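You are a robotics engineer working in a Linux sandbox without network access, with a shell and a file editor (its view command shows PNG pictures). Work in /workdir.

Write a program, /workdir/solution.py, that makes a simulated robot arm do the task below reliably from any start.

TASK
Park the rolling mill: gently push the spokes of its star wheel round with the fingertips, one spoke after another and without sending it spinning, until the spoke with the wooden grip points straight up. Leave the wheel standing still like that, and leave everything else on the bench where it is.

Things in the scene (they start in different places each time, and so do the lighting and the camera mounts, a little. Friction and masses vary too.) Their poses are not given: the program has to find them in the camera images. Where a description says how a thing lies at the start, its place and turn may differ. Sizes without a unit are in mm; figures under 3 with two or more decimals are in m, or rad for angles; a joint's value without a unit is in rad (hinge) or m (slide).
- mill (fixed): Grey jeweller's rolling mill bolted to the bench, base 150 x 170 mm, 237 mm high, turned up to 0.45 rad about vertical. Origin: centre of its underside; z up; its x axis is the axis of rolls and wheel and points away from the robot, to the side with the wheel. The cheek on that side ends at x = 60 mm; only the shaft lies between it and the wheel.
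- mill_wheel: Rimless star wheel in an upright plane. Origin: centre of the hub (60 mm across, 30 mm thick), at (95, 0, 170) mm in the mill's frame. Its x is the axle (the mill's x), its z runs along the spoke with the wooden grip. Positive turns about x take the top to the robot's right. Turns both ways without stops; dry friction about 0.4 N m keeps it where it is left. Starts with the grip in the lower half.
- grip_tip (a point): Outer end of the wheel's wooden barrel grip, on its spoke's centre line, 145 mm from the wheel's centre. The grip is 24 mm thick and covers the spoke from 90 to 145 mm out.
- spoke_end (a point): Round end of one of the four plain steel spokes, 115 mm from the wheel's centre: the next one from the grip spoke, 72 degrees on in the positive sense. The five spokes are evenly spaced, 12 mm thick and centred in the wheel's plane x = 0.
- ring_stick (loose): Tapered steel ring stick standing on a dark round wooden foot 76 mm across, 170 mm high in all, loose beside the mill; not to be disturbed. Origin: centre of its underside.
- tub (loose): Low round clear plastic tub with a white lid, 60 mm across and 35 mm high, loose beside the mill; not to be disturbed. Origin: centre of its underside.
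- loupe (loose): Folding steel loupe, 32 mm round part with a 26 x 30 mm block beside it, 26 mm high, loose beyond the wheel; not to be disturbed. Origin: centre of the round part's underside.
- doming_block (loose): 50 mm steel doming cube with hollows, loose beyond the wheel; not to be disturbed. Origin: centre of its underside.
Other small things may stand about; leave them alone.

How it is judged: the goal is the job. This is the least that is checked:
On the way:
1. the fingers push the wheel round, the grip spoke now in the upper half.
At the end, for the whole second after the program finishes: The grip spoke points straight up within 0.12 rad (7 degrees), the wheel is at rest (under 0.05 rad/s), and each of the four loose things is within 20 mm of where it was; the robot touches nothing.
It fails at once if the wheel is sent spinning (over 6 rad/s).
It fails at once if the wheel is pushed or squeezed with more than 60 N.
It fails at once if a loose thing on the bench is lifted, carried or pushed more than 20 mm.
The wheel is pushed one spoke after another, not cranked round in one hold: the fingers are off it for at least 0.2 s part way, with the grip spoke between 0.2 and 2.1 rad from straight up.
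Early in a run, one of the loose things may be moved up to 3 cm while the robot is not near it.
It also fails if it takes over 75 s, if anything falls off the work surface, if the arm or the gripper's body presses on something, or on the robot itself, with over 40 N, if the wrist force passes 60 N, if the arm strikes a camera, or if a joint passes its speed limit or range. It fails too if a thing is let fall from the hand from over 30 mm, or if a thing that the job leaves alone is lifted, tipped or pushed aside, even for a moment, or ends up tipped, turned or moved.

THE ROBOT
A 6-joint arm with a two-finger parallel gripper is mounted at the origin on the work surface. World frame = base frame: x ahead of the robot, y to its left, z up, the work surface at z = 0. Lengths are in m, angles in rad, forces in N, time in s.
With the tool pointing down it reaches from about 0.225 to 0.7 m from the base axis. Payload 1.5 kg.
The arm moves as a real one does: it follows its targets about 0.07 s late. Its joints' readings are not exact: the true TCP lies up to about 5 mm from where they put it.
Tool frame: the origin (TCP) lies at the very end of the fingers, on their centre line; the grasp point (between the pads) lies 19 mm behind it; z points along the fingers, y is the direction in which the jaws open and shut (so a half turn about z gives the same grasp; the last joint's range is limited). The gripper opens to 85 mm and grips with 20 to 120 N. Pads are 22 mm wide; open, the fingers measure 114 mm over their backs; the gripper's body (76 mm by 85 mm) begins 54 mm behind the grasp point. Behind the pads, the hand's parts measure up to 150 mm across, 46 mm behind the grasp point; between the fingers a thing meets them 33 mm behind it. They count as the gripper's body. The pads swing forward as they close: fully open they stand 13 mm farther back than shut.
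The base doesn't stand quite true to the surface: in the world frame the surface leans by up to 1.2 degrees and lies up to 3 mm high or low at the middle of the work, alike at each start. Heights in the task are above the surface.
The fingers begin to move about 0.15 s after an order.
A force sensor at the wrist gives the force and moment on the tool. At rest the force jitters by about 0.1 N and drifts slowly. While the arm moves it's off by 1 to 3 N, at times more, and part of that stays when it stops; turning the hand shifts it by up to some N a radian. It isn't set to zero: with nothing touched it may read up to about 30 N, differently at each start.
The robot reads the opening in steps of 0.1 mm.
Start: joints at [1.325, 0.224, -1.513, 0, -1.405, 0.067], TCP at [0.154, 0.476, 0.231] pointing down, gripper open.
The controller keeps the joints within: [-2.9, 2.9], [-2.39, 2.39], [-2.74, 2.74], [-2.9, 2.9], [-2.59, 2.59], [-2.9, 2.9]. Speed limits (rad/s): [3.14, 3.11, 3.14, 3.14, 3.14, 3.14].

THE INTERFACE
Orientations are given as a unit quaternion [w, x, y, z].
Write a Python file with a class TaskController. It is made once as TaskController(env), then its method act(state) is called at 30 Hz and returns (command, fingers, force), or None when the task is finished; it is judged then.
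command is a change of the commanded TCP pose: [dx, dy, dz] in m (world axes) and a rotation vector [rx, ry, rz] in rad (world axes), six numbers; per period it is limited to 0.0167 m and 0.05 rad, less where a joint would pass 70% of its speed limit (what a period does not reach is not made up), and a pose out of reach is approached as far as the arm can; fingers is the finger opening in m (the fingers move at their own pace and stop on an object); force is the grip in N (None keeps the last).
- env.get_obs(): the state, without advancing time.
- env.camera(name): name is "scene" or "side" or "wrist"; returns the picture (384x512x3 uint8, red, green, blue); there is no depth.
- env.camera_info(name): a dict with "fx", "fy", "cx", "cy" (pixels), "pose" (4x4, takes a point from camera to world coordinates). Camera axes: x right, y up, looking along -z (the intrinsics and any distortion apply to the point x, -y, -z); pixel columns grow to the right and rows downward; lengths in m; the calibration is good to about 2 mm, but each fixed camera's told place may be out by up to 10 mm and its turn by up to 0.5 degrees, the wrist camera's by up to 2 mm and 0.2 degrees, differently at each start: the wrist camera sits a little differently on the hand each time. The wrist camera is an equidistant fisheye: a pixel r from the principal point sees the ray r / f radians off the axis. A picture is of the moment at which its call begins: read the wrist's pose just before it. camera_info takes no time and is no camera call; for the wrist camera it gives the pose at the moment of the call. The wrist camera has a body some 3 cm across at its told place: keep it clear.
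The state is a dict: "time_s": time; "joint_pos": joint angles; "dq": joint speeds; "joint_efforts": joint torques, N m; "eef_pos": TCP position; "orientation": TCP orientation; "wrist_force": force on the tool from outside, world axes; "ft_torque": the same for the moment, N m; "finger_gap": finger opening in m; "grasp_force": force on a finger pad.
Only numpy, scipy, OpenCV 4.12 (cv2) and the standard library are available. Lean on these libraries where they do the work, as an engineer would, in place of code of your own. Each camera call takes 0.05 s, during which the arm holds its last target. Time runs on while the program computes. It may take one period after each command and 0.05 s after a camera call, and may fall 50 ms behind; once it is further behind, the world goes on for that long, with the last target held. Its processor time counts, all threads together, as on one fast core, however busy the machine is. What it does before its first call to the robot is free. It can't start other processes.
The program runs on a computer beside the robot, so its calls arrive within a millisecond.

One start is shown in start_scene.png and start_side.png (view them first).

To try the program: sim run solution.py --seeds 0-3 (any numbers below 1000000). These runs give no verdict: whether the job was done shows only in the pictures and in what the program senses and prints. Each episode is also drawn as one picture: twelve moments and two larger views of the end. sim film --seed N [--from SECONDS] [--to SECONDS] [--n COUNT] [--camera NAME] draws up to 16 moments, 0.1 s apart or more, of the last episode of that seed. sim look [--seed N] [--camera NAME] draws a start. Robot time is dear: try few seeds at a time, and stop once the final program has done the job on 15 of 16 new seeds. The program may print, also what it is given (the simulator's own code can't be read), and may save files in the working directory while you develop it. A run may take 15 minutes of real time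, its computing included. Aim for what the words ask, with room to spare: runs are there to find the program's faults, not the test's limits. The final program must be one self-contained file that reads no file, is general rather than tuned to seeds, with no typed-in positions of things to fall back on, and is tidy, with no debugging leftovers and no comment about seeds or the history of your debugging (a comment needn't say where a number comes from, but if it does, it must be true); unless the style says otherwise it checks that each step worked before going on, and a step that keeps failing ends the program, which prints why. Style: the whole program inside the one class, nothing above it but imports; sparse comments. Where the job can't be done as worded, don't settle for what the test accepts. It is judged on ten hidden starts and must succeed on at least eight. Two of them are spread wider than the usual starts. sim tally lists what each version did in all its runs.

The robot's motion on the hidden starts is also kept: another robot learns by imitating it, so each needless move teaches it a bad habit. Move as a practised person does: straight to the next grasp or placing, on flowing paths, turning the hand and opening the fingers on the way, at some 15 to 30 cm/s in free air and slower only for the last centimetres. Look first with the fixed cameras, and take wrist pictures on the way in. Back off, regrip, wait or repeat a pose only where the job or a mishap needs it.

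```bash
cd /workdir; ls -la; sim --help; nproc; python3 -V
```

View /workdir/start_scene.png

View /workdir/start_side.png

```text
total 508
drwxr-xr-x  3 agent agent   4096 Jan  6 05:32 .
drwxr-xr-x 23 root  root    4096 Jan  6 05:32 ..
drwxr-xr-x  2 agent agent   4096 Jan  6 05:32 pics
-rw-r--r--  1 agent agent 264404 Jan  1  1970 start_scene.png
-rw-r--r--  1 agent agent 238829 Jan  1  1970 start_side.png
usage: sim [-h] {run,look,film,tally} ...

positional arguments:
  {run,look,film,tally}

options:
  -h, --help            show this help message and exit
4
Python 3.13.15
```

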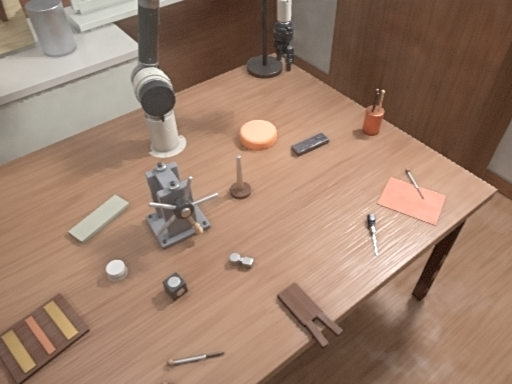

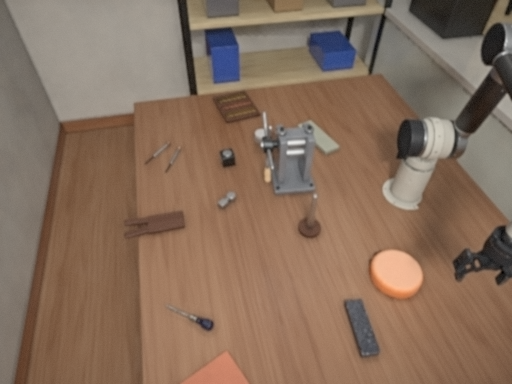

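```bash
cd /workdir; for c in run look film tally; do sim $c -h; done; ls pics; python3 -c "import cv2,scipy,numpy;print(cv2.__version__,scipy.__version__,numpy.__version__)"; pip list 2>/dev/null; sim look --seed 1; sim look --seed 1 --camera wrist
```

```text
usage: sim run [-h] [--seeds SEEDS] [--film] program

positional arguments:
  program

options:
  -h, --help     show this help message and exit
  --seeds SEEDS
  --film
usage: sim look [-h] [--seed SEED] [--camera CAMERA]

options:
  -h, --help       show this help message and exit
  --seed SEED
  --camera CAMERA
usage: sim film [-h] [--seed SEED] [--from START] [--to STOP] [--n N]
                [--camera CAMERA]

options:
  -h, --help       show this help message and exit
  --seed SEED
  --from START
  --to STOP
  --n N
  --camera CAMERA
usage: sim tally [-h] [program]

positional arguments:
  program

options:
  -h, --help  show this help message and exit
4.12.0 1.16.1 2.3.5
picture: /workdir/pics/look_1.png
picture: /workdir/pics/look_2.png
```

View /workdir/pics/look_1.png

View /workdir/pics/look_2.png

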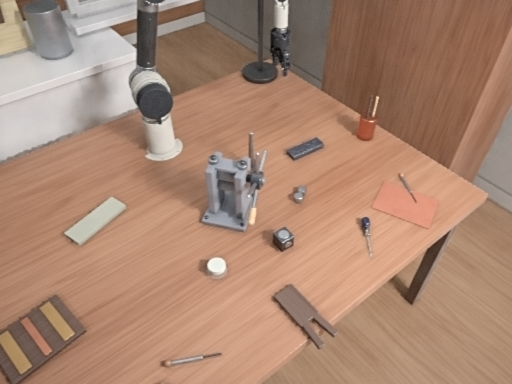

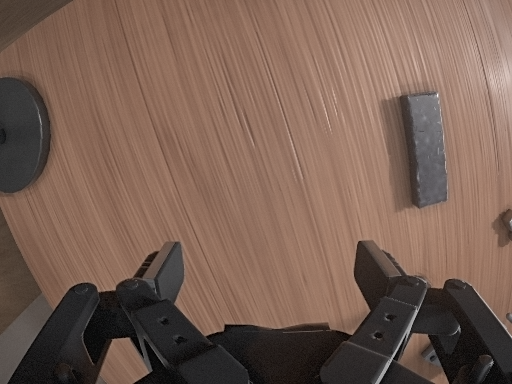

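```bash
cd /workdir; mkdir -p dev data; cat > dev/grab.py <<'E'
import numpy as np, pickle, time, os
class TaskController:
    def __init__(s, env):
        s.env=env
    def act(s, st):
        d={'st':st}
        for n in ('scene','side','wrist'):
            d[n+'_info']=s.env.camera_info(n); d[n]=s.env.camera(n)
        print(st); print({k:v for k,v in d.items() if 'info' in k})
        k=len(os.listdir('/workdir/data'))
        pickle.dump(d,open('/workdir/data/g_%d.pkl'%time.time_ns(),'wb'))
        return None
E
time sim run dev/grab.py --seeds 0-1; ls data pics
```

```text
seed 0: ran (1.45 s)
  peaks (forces smoothed over 0.04 s; joint_speed as a share of its limit): {'wrist_N': 0.02, 'joint_speed': 0.0}
  printed:
    {'time_s': 0.0, 'joint_pos': array([ 1.32459939e+00,  2.24349404e-01, -1.51384666e+00,  1.25272291e-04,
           -1.40460471e+00,  6.65594739e-02]), 'dq': array([ 0.00060336, -0.00032632, -0.00091508, -0.00063665, -0.0015102 ,
           -0.00013345]), 'joint_efforts': array([-2.74278529e-01, -2.50916821e+01,  1.27347067e+01, -6.27142625e-01,
            2.02075659e-02,  6.45473355e-03]), 'eef_pos': array([0.15378364, 0.47548769, 0.23073098]), 'orientation': array([ 3.39681503e-04,  8.08610475e-01,  5.88344059e-01, -5.03307016e-04]), 'wrist_force': array([  5.46303315,  10.60717106, -17.77385067]), 'ft_torque': array([ 0.26172284, -0.32867278, -0.11449105]), 'grasp_force': 0.0, 'finger_gap': 0.085407}
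    {'scene_info': {'fx': 424.0235014000611, 'fy': 424.0235014000611, 'cx': 258.0789231825142, 'cy': 190.5379538442099, 'pose': array([[ 0.60379377, -0.57305361,  0.55411428,  1.28728868],
           [ 0.79711072,  0.44005754, -0.41347775, -0.49731585],
           [-0.00689725,  0.69134573,  0.72249118,  1.12457097],
           [ 0.        ,  0.        ,  0.        ,  1.        ]])}, 'side_info': {'fx': 379.40755023452084, 'fy': 379.40755023452084, 'cx': 260.5138703089377, 'cy': 193.87157762031723, 'pose': array([[-0.96809234, -0.16011524,  0.19277013,  0.79053255],
           [ 0.248435  , -0.71398132,  0.65460731,  0.77873956],
           [ 0.03282167,  0.68161117,  0.73097808,  1.00006486],
           [ 0.        ,  0.        ,  0.        ,  1.        ]])}, 'wrist_info': {'fx': 301.945252804211, 'fy': 301.945252804211, 'cx': 259.1823304527541, 'cy': 192.4972038189073, 'pose': array([[ 9.51274480e-01,  2.96249436e-01,  8.55168770e-02,
             1.69789356e-01],
           [-3.08343994e-01,  9.14780745e-01,  2.60960094e-01,
             5.43138664e-01],
           [-9.19911640e-04, -2.74613293e-01,  9.61554311e-01,
             3.73715125e-01],
           [ 0.00000000e+00,  0.00000000e+00,  0.00000000e+00,
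             1.00000000e+00]])}}
seed 1: ran (1.45 s)
  peaks (forces smoothed over 0.04 s; joint_speed as a share of its limit): {'wrist_N': 0.02, 'joint_speed': 0.0}
  printed:
    {'time_s': 0.0, 'joint_pos': array([ 1.32461834e+00,  2.24366768e-01, -1.51387308e+00,  1.06412265e-04,
           -1.40459936e+00,  6.66095907e-02]), 'dq': array([-4.04339856e-04,  3.84031355e-04, -7.00160421e-04, -9.08153649e-05,
            1.29390528e-03,  1.13802755e-03]), 'joint_efforts': array([-2.70766747e-01, -2.51129179e+01,  1.27427218e+01, -6.24737655e-01,
            3.81028270e-02,  1.50576398e-02]), 'eef_pos': array([0.15377806, 0.4754807 , 0.23071209]), 'orientation': array([ 3.59153524e-04,  8.08618714e-01,  5.88332715e-01, -5.12088509e-04]), 'wrist_force': array([  1.60920599, -10.03567834,  -4.58116513]), 'ft_torque': array([-0.10186094,  0.04311907, -0.1131793 ]), 'grasp_force': 0.0, 'finger_gap': 0.085407}
    {'scene_info': {'fx': 424.0235014000611, 'fy': 424.0235014000611, 'cx': 258.0789231825142, 'cy': 190.5379538442099, 'pose': array([[ 0.61816636, -0.55355874,  0.55807085,  1.29116755],
           [ 0.78604584,  0.43670024, -0.43752125, -0.51762783],
           [-0.00151597,  0.70913018,  0.70507594,  1.08233336],
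           [ 0.        ,  0.        ,  0.        ,  1.        ]])}, 'side_info': {'fx': 379.40755023452084, 'fy': 379.40755023452084, 'cx': 260.5138703089377, 'cy': 193.87157762031723, 'pose': array([[-9.58539658e-01, -2.08833682e-01,  1.93881967e-01,
             7.90438304e-01],
           [ 2.84958615e-01, -7.03801815e-01,  6.50739267e-01,
             7.92676160e-01],
           [ 5.58203678e-04,  6.79007731e-01,  7.34130908e-01,
             1.01494512e+00],
           [ 0.00000000e+00,  0.00000000e+00,  0.00000000e+00,
             1.00000000e+00]])}, 'wrist_info': {'fx': 301.945252804211, 'fy': 301.945252804211, 'cx': 259.1823304527541, 'cy': 192.4972038189073, 'pose': array([[ 9.51274480e-01,  2.96249436e-01,  8.55168770e-02,
             1.69790232e-01],
           [-3.08343994e-01,  9.14780745e-01,  2.60960094e-01,
             5.43138233e-01],
           [-9.19911640e-04, -2.74613293e-01,  9.61554311e-01,
             3.73713637e-01],
           [ 0.00000000e+00,  0.00000000e+00,  0.00000000e+00,
             1.00000000e+00]])}}
2 run
data:
g_1799213597035099844.pkl
g_1799213598450546816.pkl

pics:
look_1.png
look_2.png

real	0m4.563s
user	0m0.030s
sys	0m0.009s
```

```bash
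cd /workdir; for s in 2 3 4 5 6 7 8 9 10 11 12 13; do sim look --seed $s --camera scene; sim look --seed $s --camera side; done | tail -3; python3 - <<'E'
import cv2,numpy as np
rows=[]
ims=[cv2.imread(f'pics/look_{i}.png') for i in range(3,27)]
print(ims[0].shape)
a=[cv2.resize(im[110:310,110:330],None,fx=1.8,fy=1.8,interpolation=cv2.INTER_CUBIC) for im in ims[0::2]]
b=[cv2.resize(im[60:260,160:380],None,fx=1.8,fy=1.8,interpolation=cv2.INTER_CUBIC) for im in ims[1::2]]
cv2.imwrite('pics/ma.png',np.vstack([np.hstack(a[i:i+4]) for i in (0,4,8)]))
cv2.imwrite('pics/mb.png',np.vstack([np.hstack(b[i:i+4]) for i in (0,4,8)]))
E
```

View /workdir/pics/ma.png

View /workdir/pics/mb.png

```text
picture: /workdir/pics/look_24.png
picture: /workdir/pics/look_25.png
picture: /workdir/pics/look_26.png
(384, 512, 3)
```

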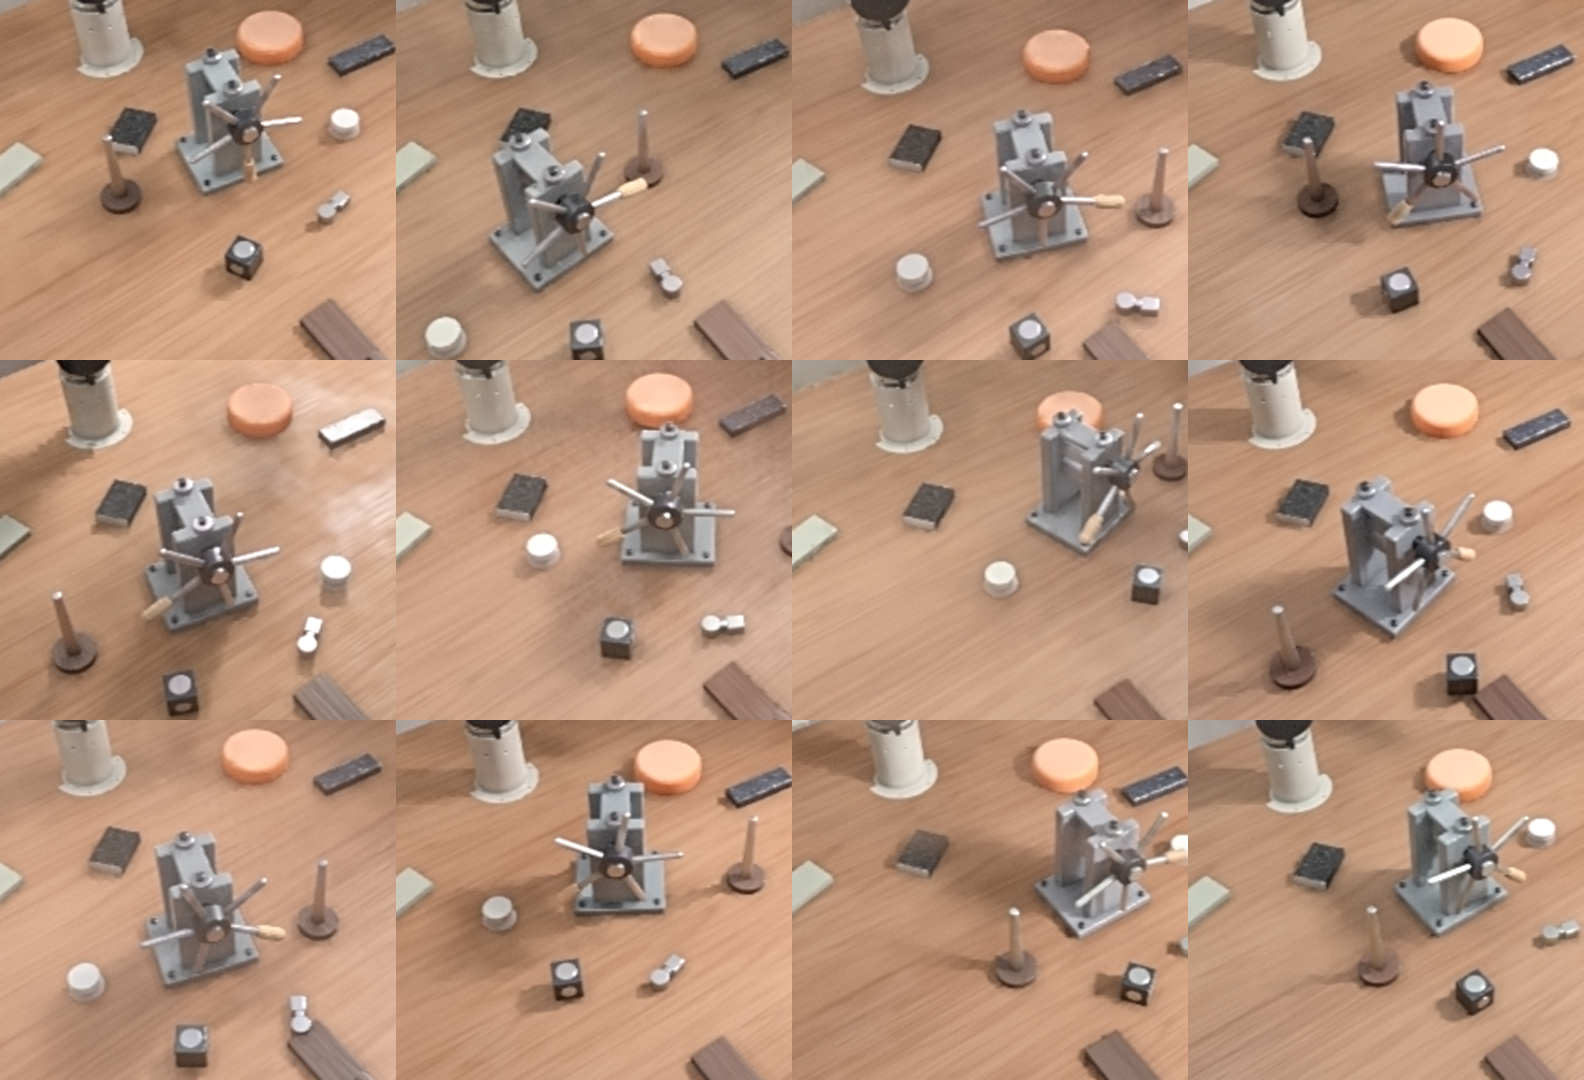

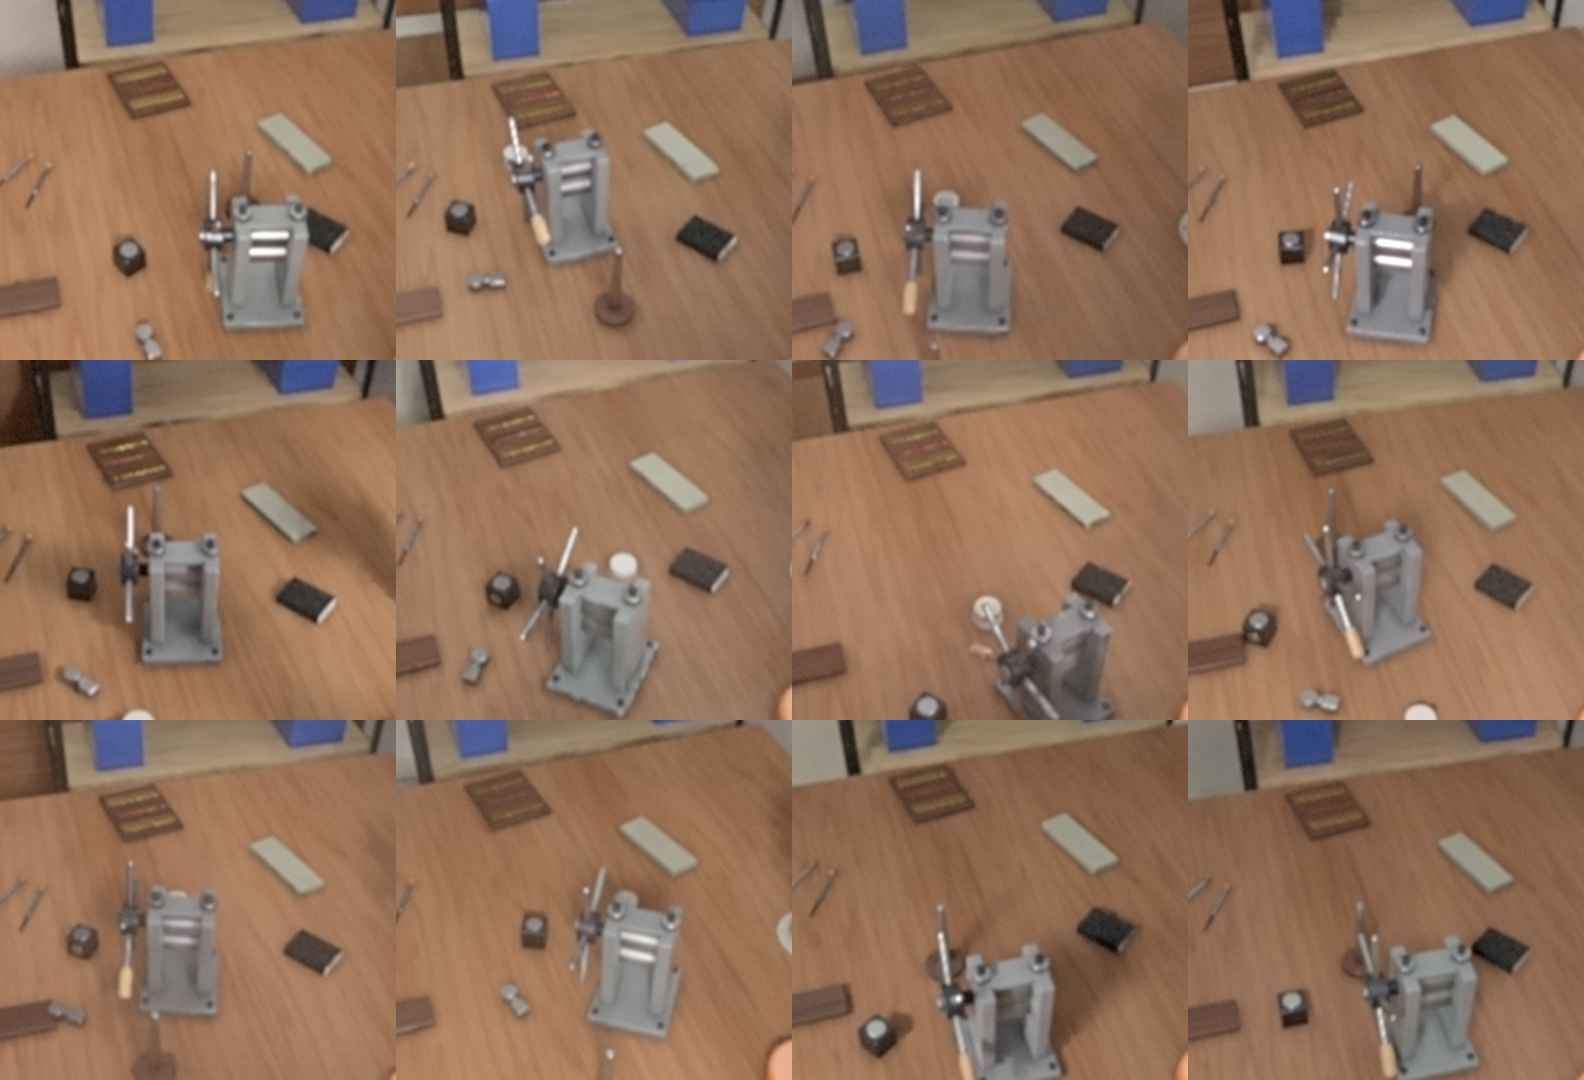

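```bash
cd /workdir; cat > dev/fly.py <<'E'
import numpy as np, pickle, time, os
from scipy.spatial.transform import Rotation as R
class TaskController:
    def __init__(s, env):
        s.env=env; s.g=None
    def snap(s,n):
        st=s.env.get_obs(); i=s.env.camera_info(n); s.shots.append((n,i,s.env.camera(n),st))
    def run(s):
        s.shots=[]; s.log=[]
        s.snap('scene'); s.snap('side')
        p=s.st['eef_pos'].copy(); q=s.st['orientation']; r=R.from_quat(q,scalar_first=True)
        for (tp,yaw,T,pics) in [((0.53,0.0,0.37),0,2.6,6),((0.40,-0.12,0.38),-0.3,1.2,0),((0.60,-0.05,0.36),0,1.2,0)]:
            tr=R.from_euler('z',yaw)*R.from_euler('x',np.pi)
            p0=p.copy(); r0=r; n=int(T*30); rv=(tr*r0.inv()).as_rotvec()
            for k in range(1,n+1):
                u=k/n; u=u*u*(3-2*u)
                pn=p0+(np.array(tp)-p0)*u
                if pics: pn[2]=p0[2]+(tp[2]-p0[2])*(1-(1-u)**3)
                rn=R.from_rotvec(rv*u)*r0
                c=np.r_[pn-p,(rn*r.inv()).as_rotvec()]; p=pn; r=rn
                s.log.append((s.st,p.copy()))
                yield c,0.0,40
                if pics and k>30 and k%8==0: s.snap('wrist')
            for k in range(8):
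                s.log.append((s.st,p.copy()))
                yield np.zeros(6),0.0,40
            s.snap('wrist'); print(s.st['time_s'],p,s.st['eef_pos'],s.st['joint_pos'].round(2),s.st['finger_gap'])
        s.snap('scene'); s.snap('side')
        pickle.dump((s.shots,s.log),open('/workdir/data/f_%d.pkl'%time.time_ns(),'wb'))
    def act(s, st):
        s.st=st
        if s.g is None: s.g=s.run()
        return next(s.g,None)
E
sim run dev/fly.py --seeds 0-1; python3 - <<'E'
import pickle,glob,cv2,numpy as np
for j,f in enumerate(sorted(glob.glob('data/f_*'))):
    sh,log=pickle.load(open(f,'rb'))
    ims=[s[2][...,::-1] for s in sh if s[0]=='wrist']; print(len(ims))
    cv2.imwrite(f'pics/w{j}.png',np.vstack([np.hstack(ims[i:i+3]) for i in (0,3,6)]))
E
```

View /workdir/pics/w0.png

View /workdir/pics/w1.png

```text
seed 0: ran (7.75 s)
  peaks (forces smoothed over 0.04 s; joint_speed as a share of its limit): {'wrist_N': 3.07, 'joint_speed': 0.27}
  printed:
    3.2667 [0.53 0.   0.37] [5.29885117e-01 2.17006983e-04 3.70578455e-01] [ 0.06  0.31 -1.07  0.   -1.75  0.06] 0.0
    4.7833 [ 0.4  -0.12  0.38] [ 0.3997217  -0.11996963  0.38090626] [-0.21 -0.01 -1.42  0.   -1.74  0.09] 0.0
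    6.3 [ 0.6  -0.05  0.36] [ 0.60056691 -0.05036928  0.35871516] [-0.03  0.56 -0.77  0.   -1.81 -0.03] 0.0
seed 1: ran (7.75 s)
  peaks (forces smoothed over 0.04 s; joint_speed as a share of its limit): {'wrist_N': 3.07, 'joint_speed': 0.27}
  printed:
    3.2667 [0.53 0.   0.37] [5.29877373e-01 2.08409346e-04 3.70581672e-01] [ 0.06  0.31 -1.07  0.   -1.75  0.06] 0.0
    4.7833 [ 0.4  -0.12  0.38] [ 0.39972018 -0.11997152  0.38092919] [-0.21 -0.01 -1.42  0.   -1.74  0.09] 0.0
    6.3 [ 0.6  -0.05  0.36] [ 0.60058082 -0.05037085  0.35873759] [-0.03  0.56 -0.77  0.   -1.81 -0.03] 0.0
seed 0 drawn, picture: /workdir/pics/film_4_0.png
seed 1 drawn, picture: /workdir/pics/film_4_1.png
2 run
9
9
```

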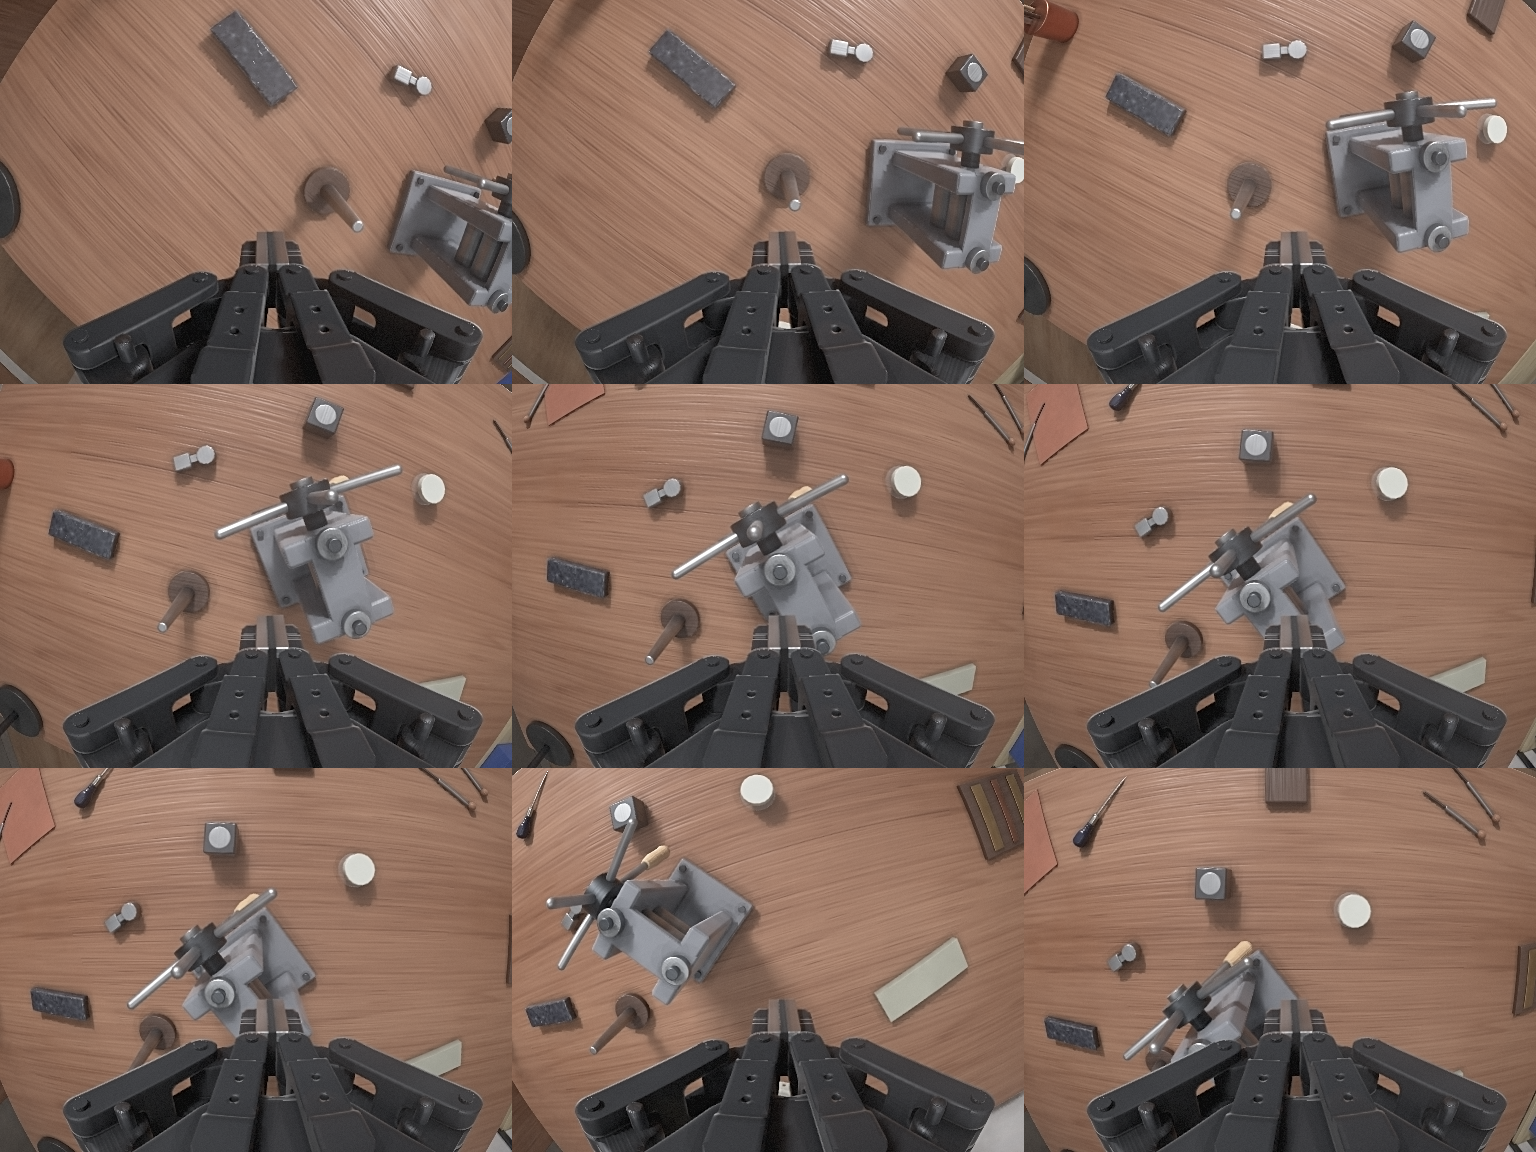

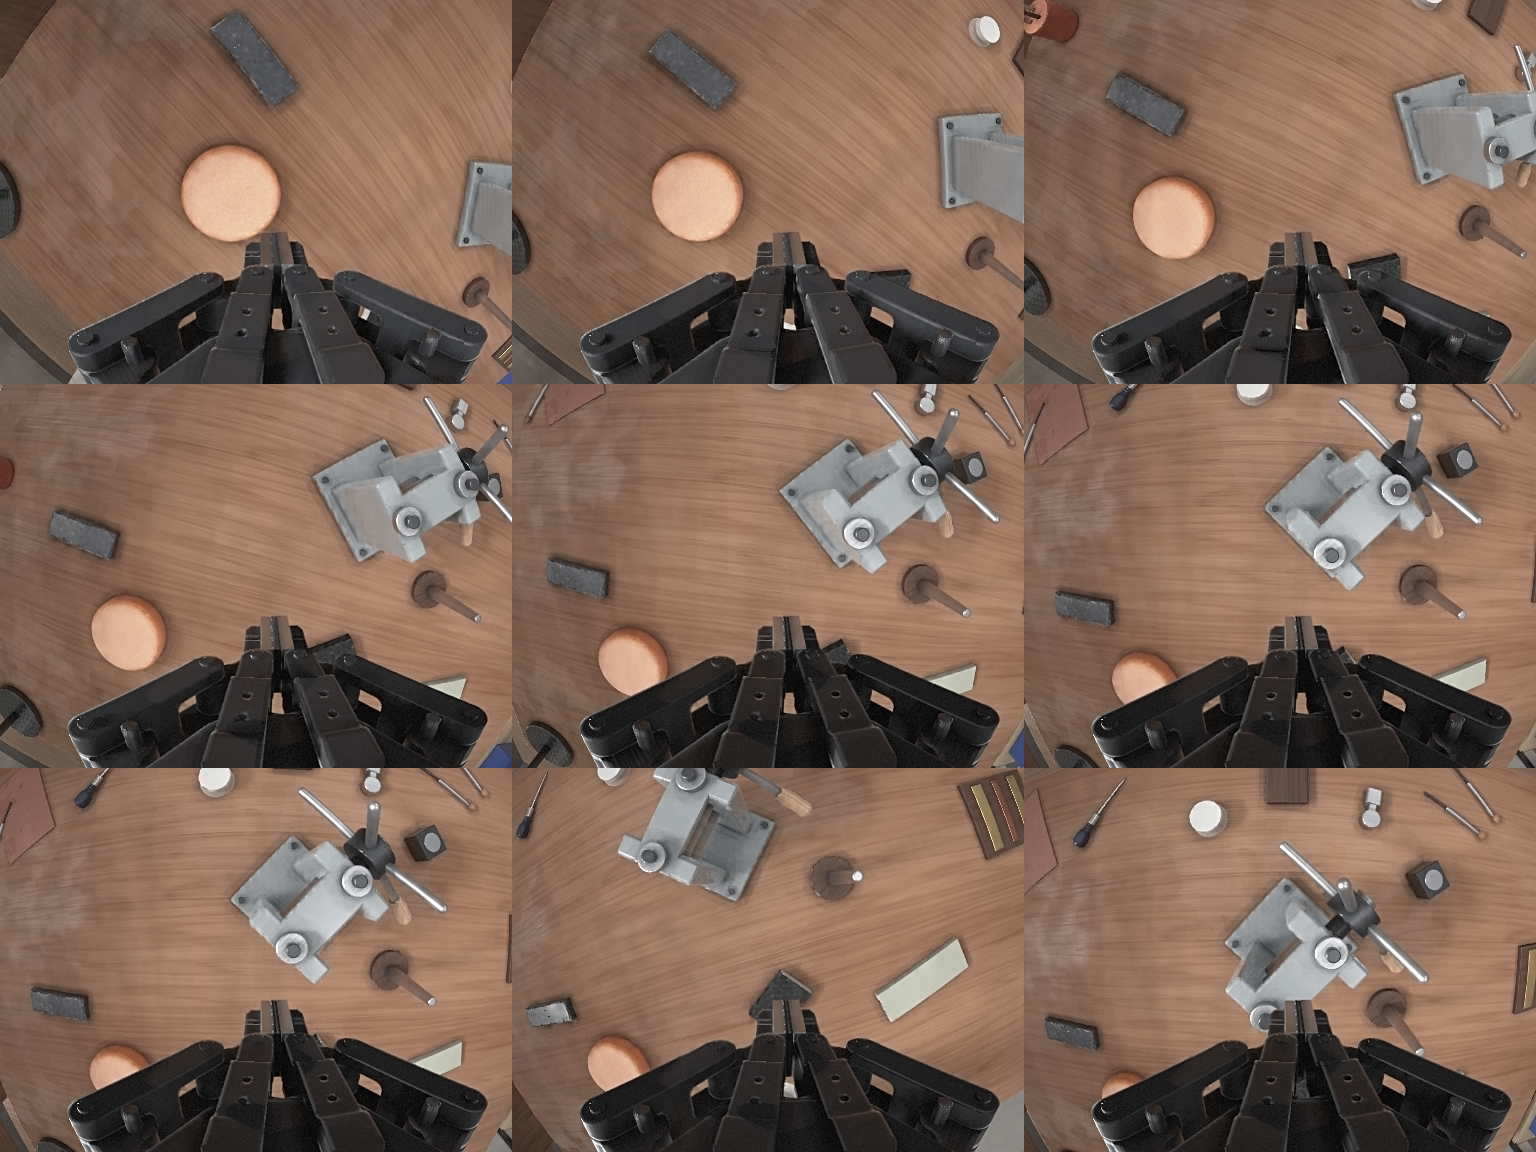

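```bash
cd /workdir; cat > dev/zoom.py <<'E'
import pickle,glob,cv2,numpy as np
fs=sorted(glob.glob('data/f_*'))
def crop(im,x0,y0,w=200,h=200,s=4):
    c=cv2.resize(np.ascontiguousarray(im[y0:y0+h,x0:x0+w,::-1]),None,fx=s,fy=s,interpolation=cv2.INTER_CUBIC)
    for x in range((x0//20+1)*20,x0+w,20):
        cv2.line(c,(int((x-x0+.5)*s),0),(int((x-x0+.5)*s),8),(0,255,255)); cv2.putText(c,str(x),(int((x-x0)*s)-12,20),0,.4,(0,255,255))
    for y in range((y0//20+1)*20,y0+h,20):
        cv2.line(c,(0,int((y-y0+.5)*s)),(8,int((y-y0+.5)*s)),(0,255,255)); cv2.putText(c,str(y),(10,int((y-y0)*s)+4),0,.4,(0,255,255))
    return c
w=[s for s in pickle.load(open(fs[0],'rb'))[0] if s[0]=='wrist']
cv2.imwrite('pics/z.png',np.vstack([np.hstack([crop(w[1][2],312,100),crop(w[2][2],290,70)]),np.hstack([crop(w[3][2],210,65),crop(w[7][2],30,40,200,200)])]))
E
python3 dev/zoom.py
```

View /workdir/pics/z.png

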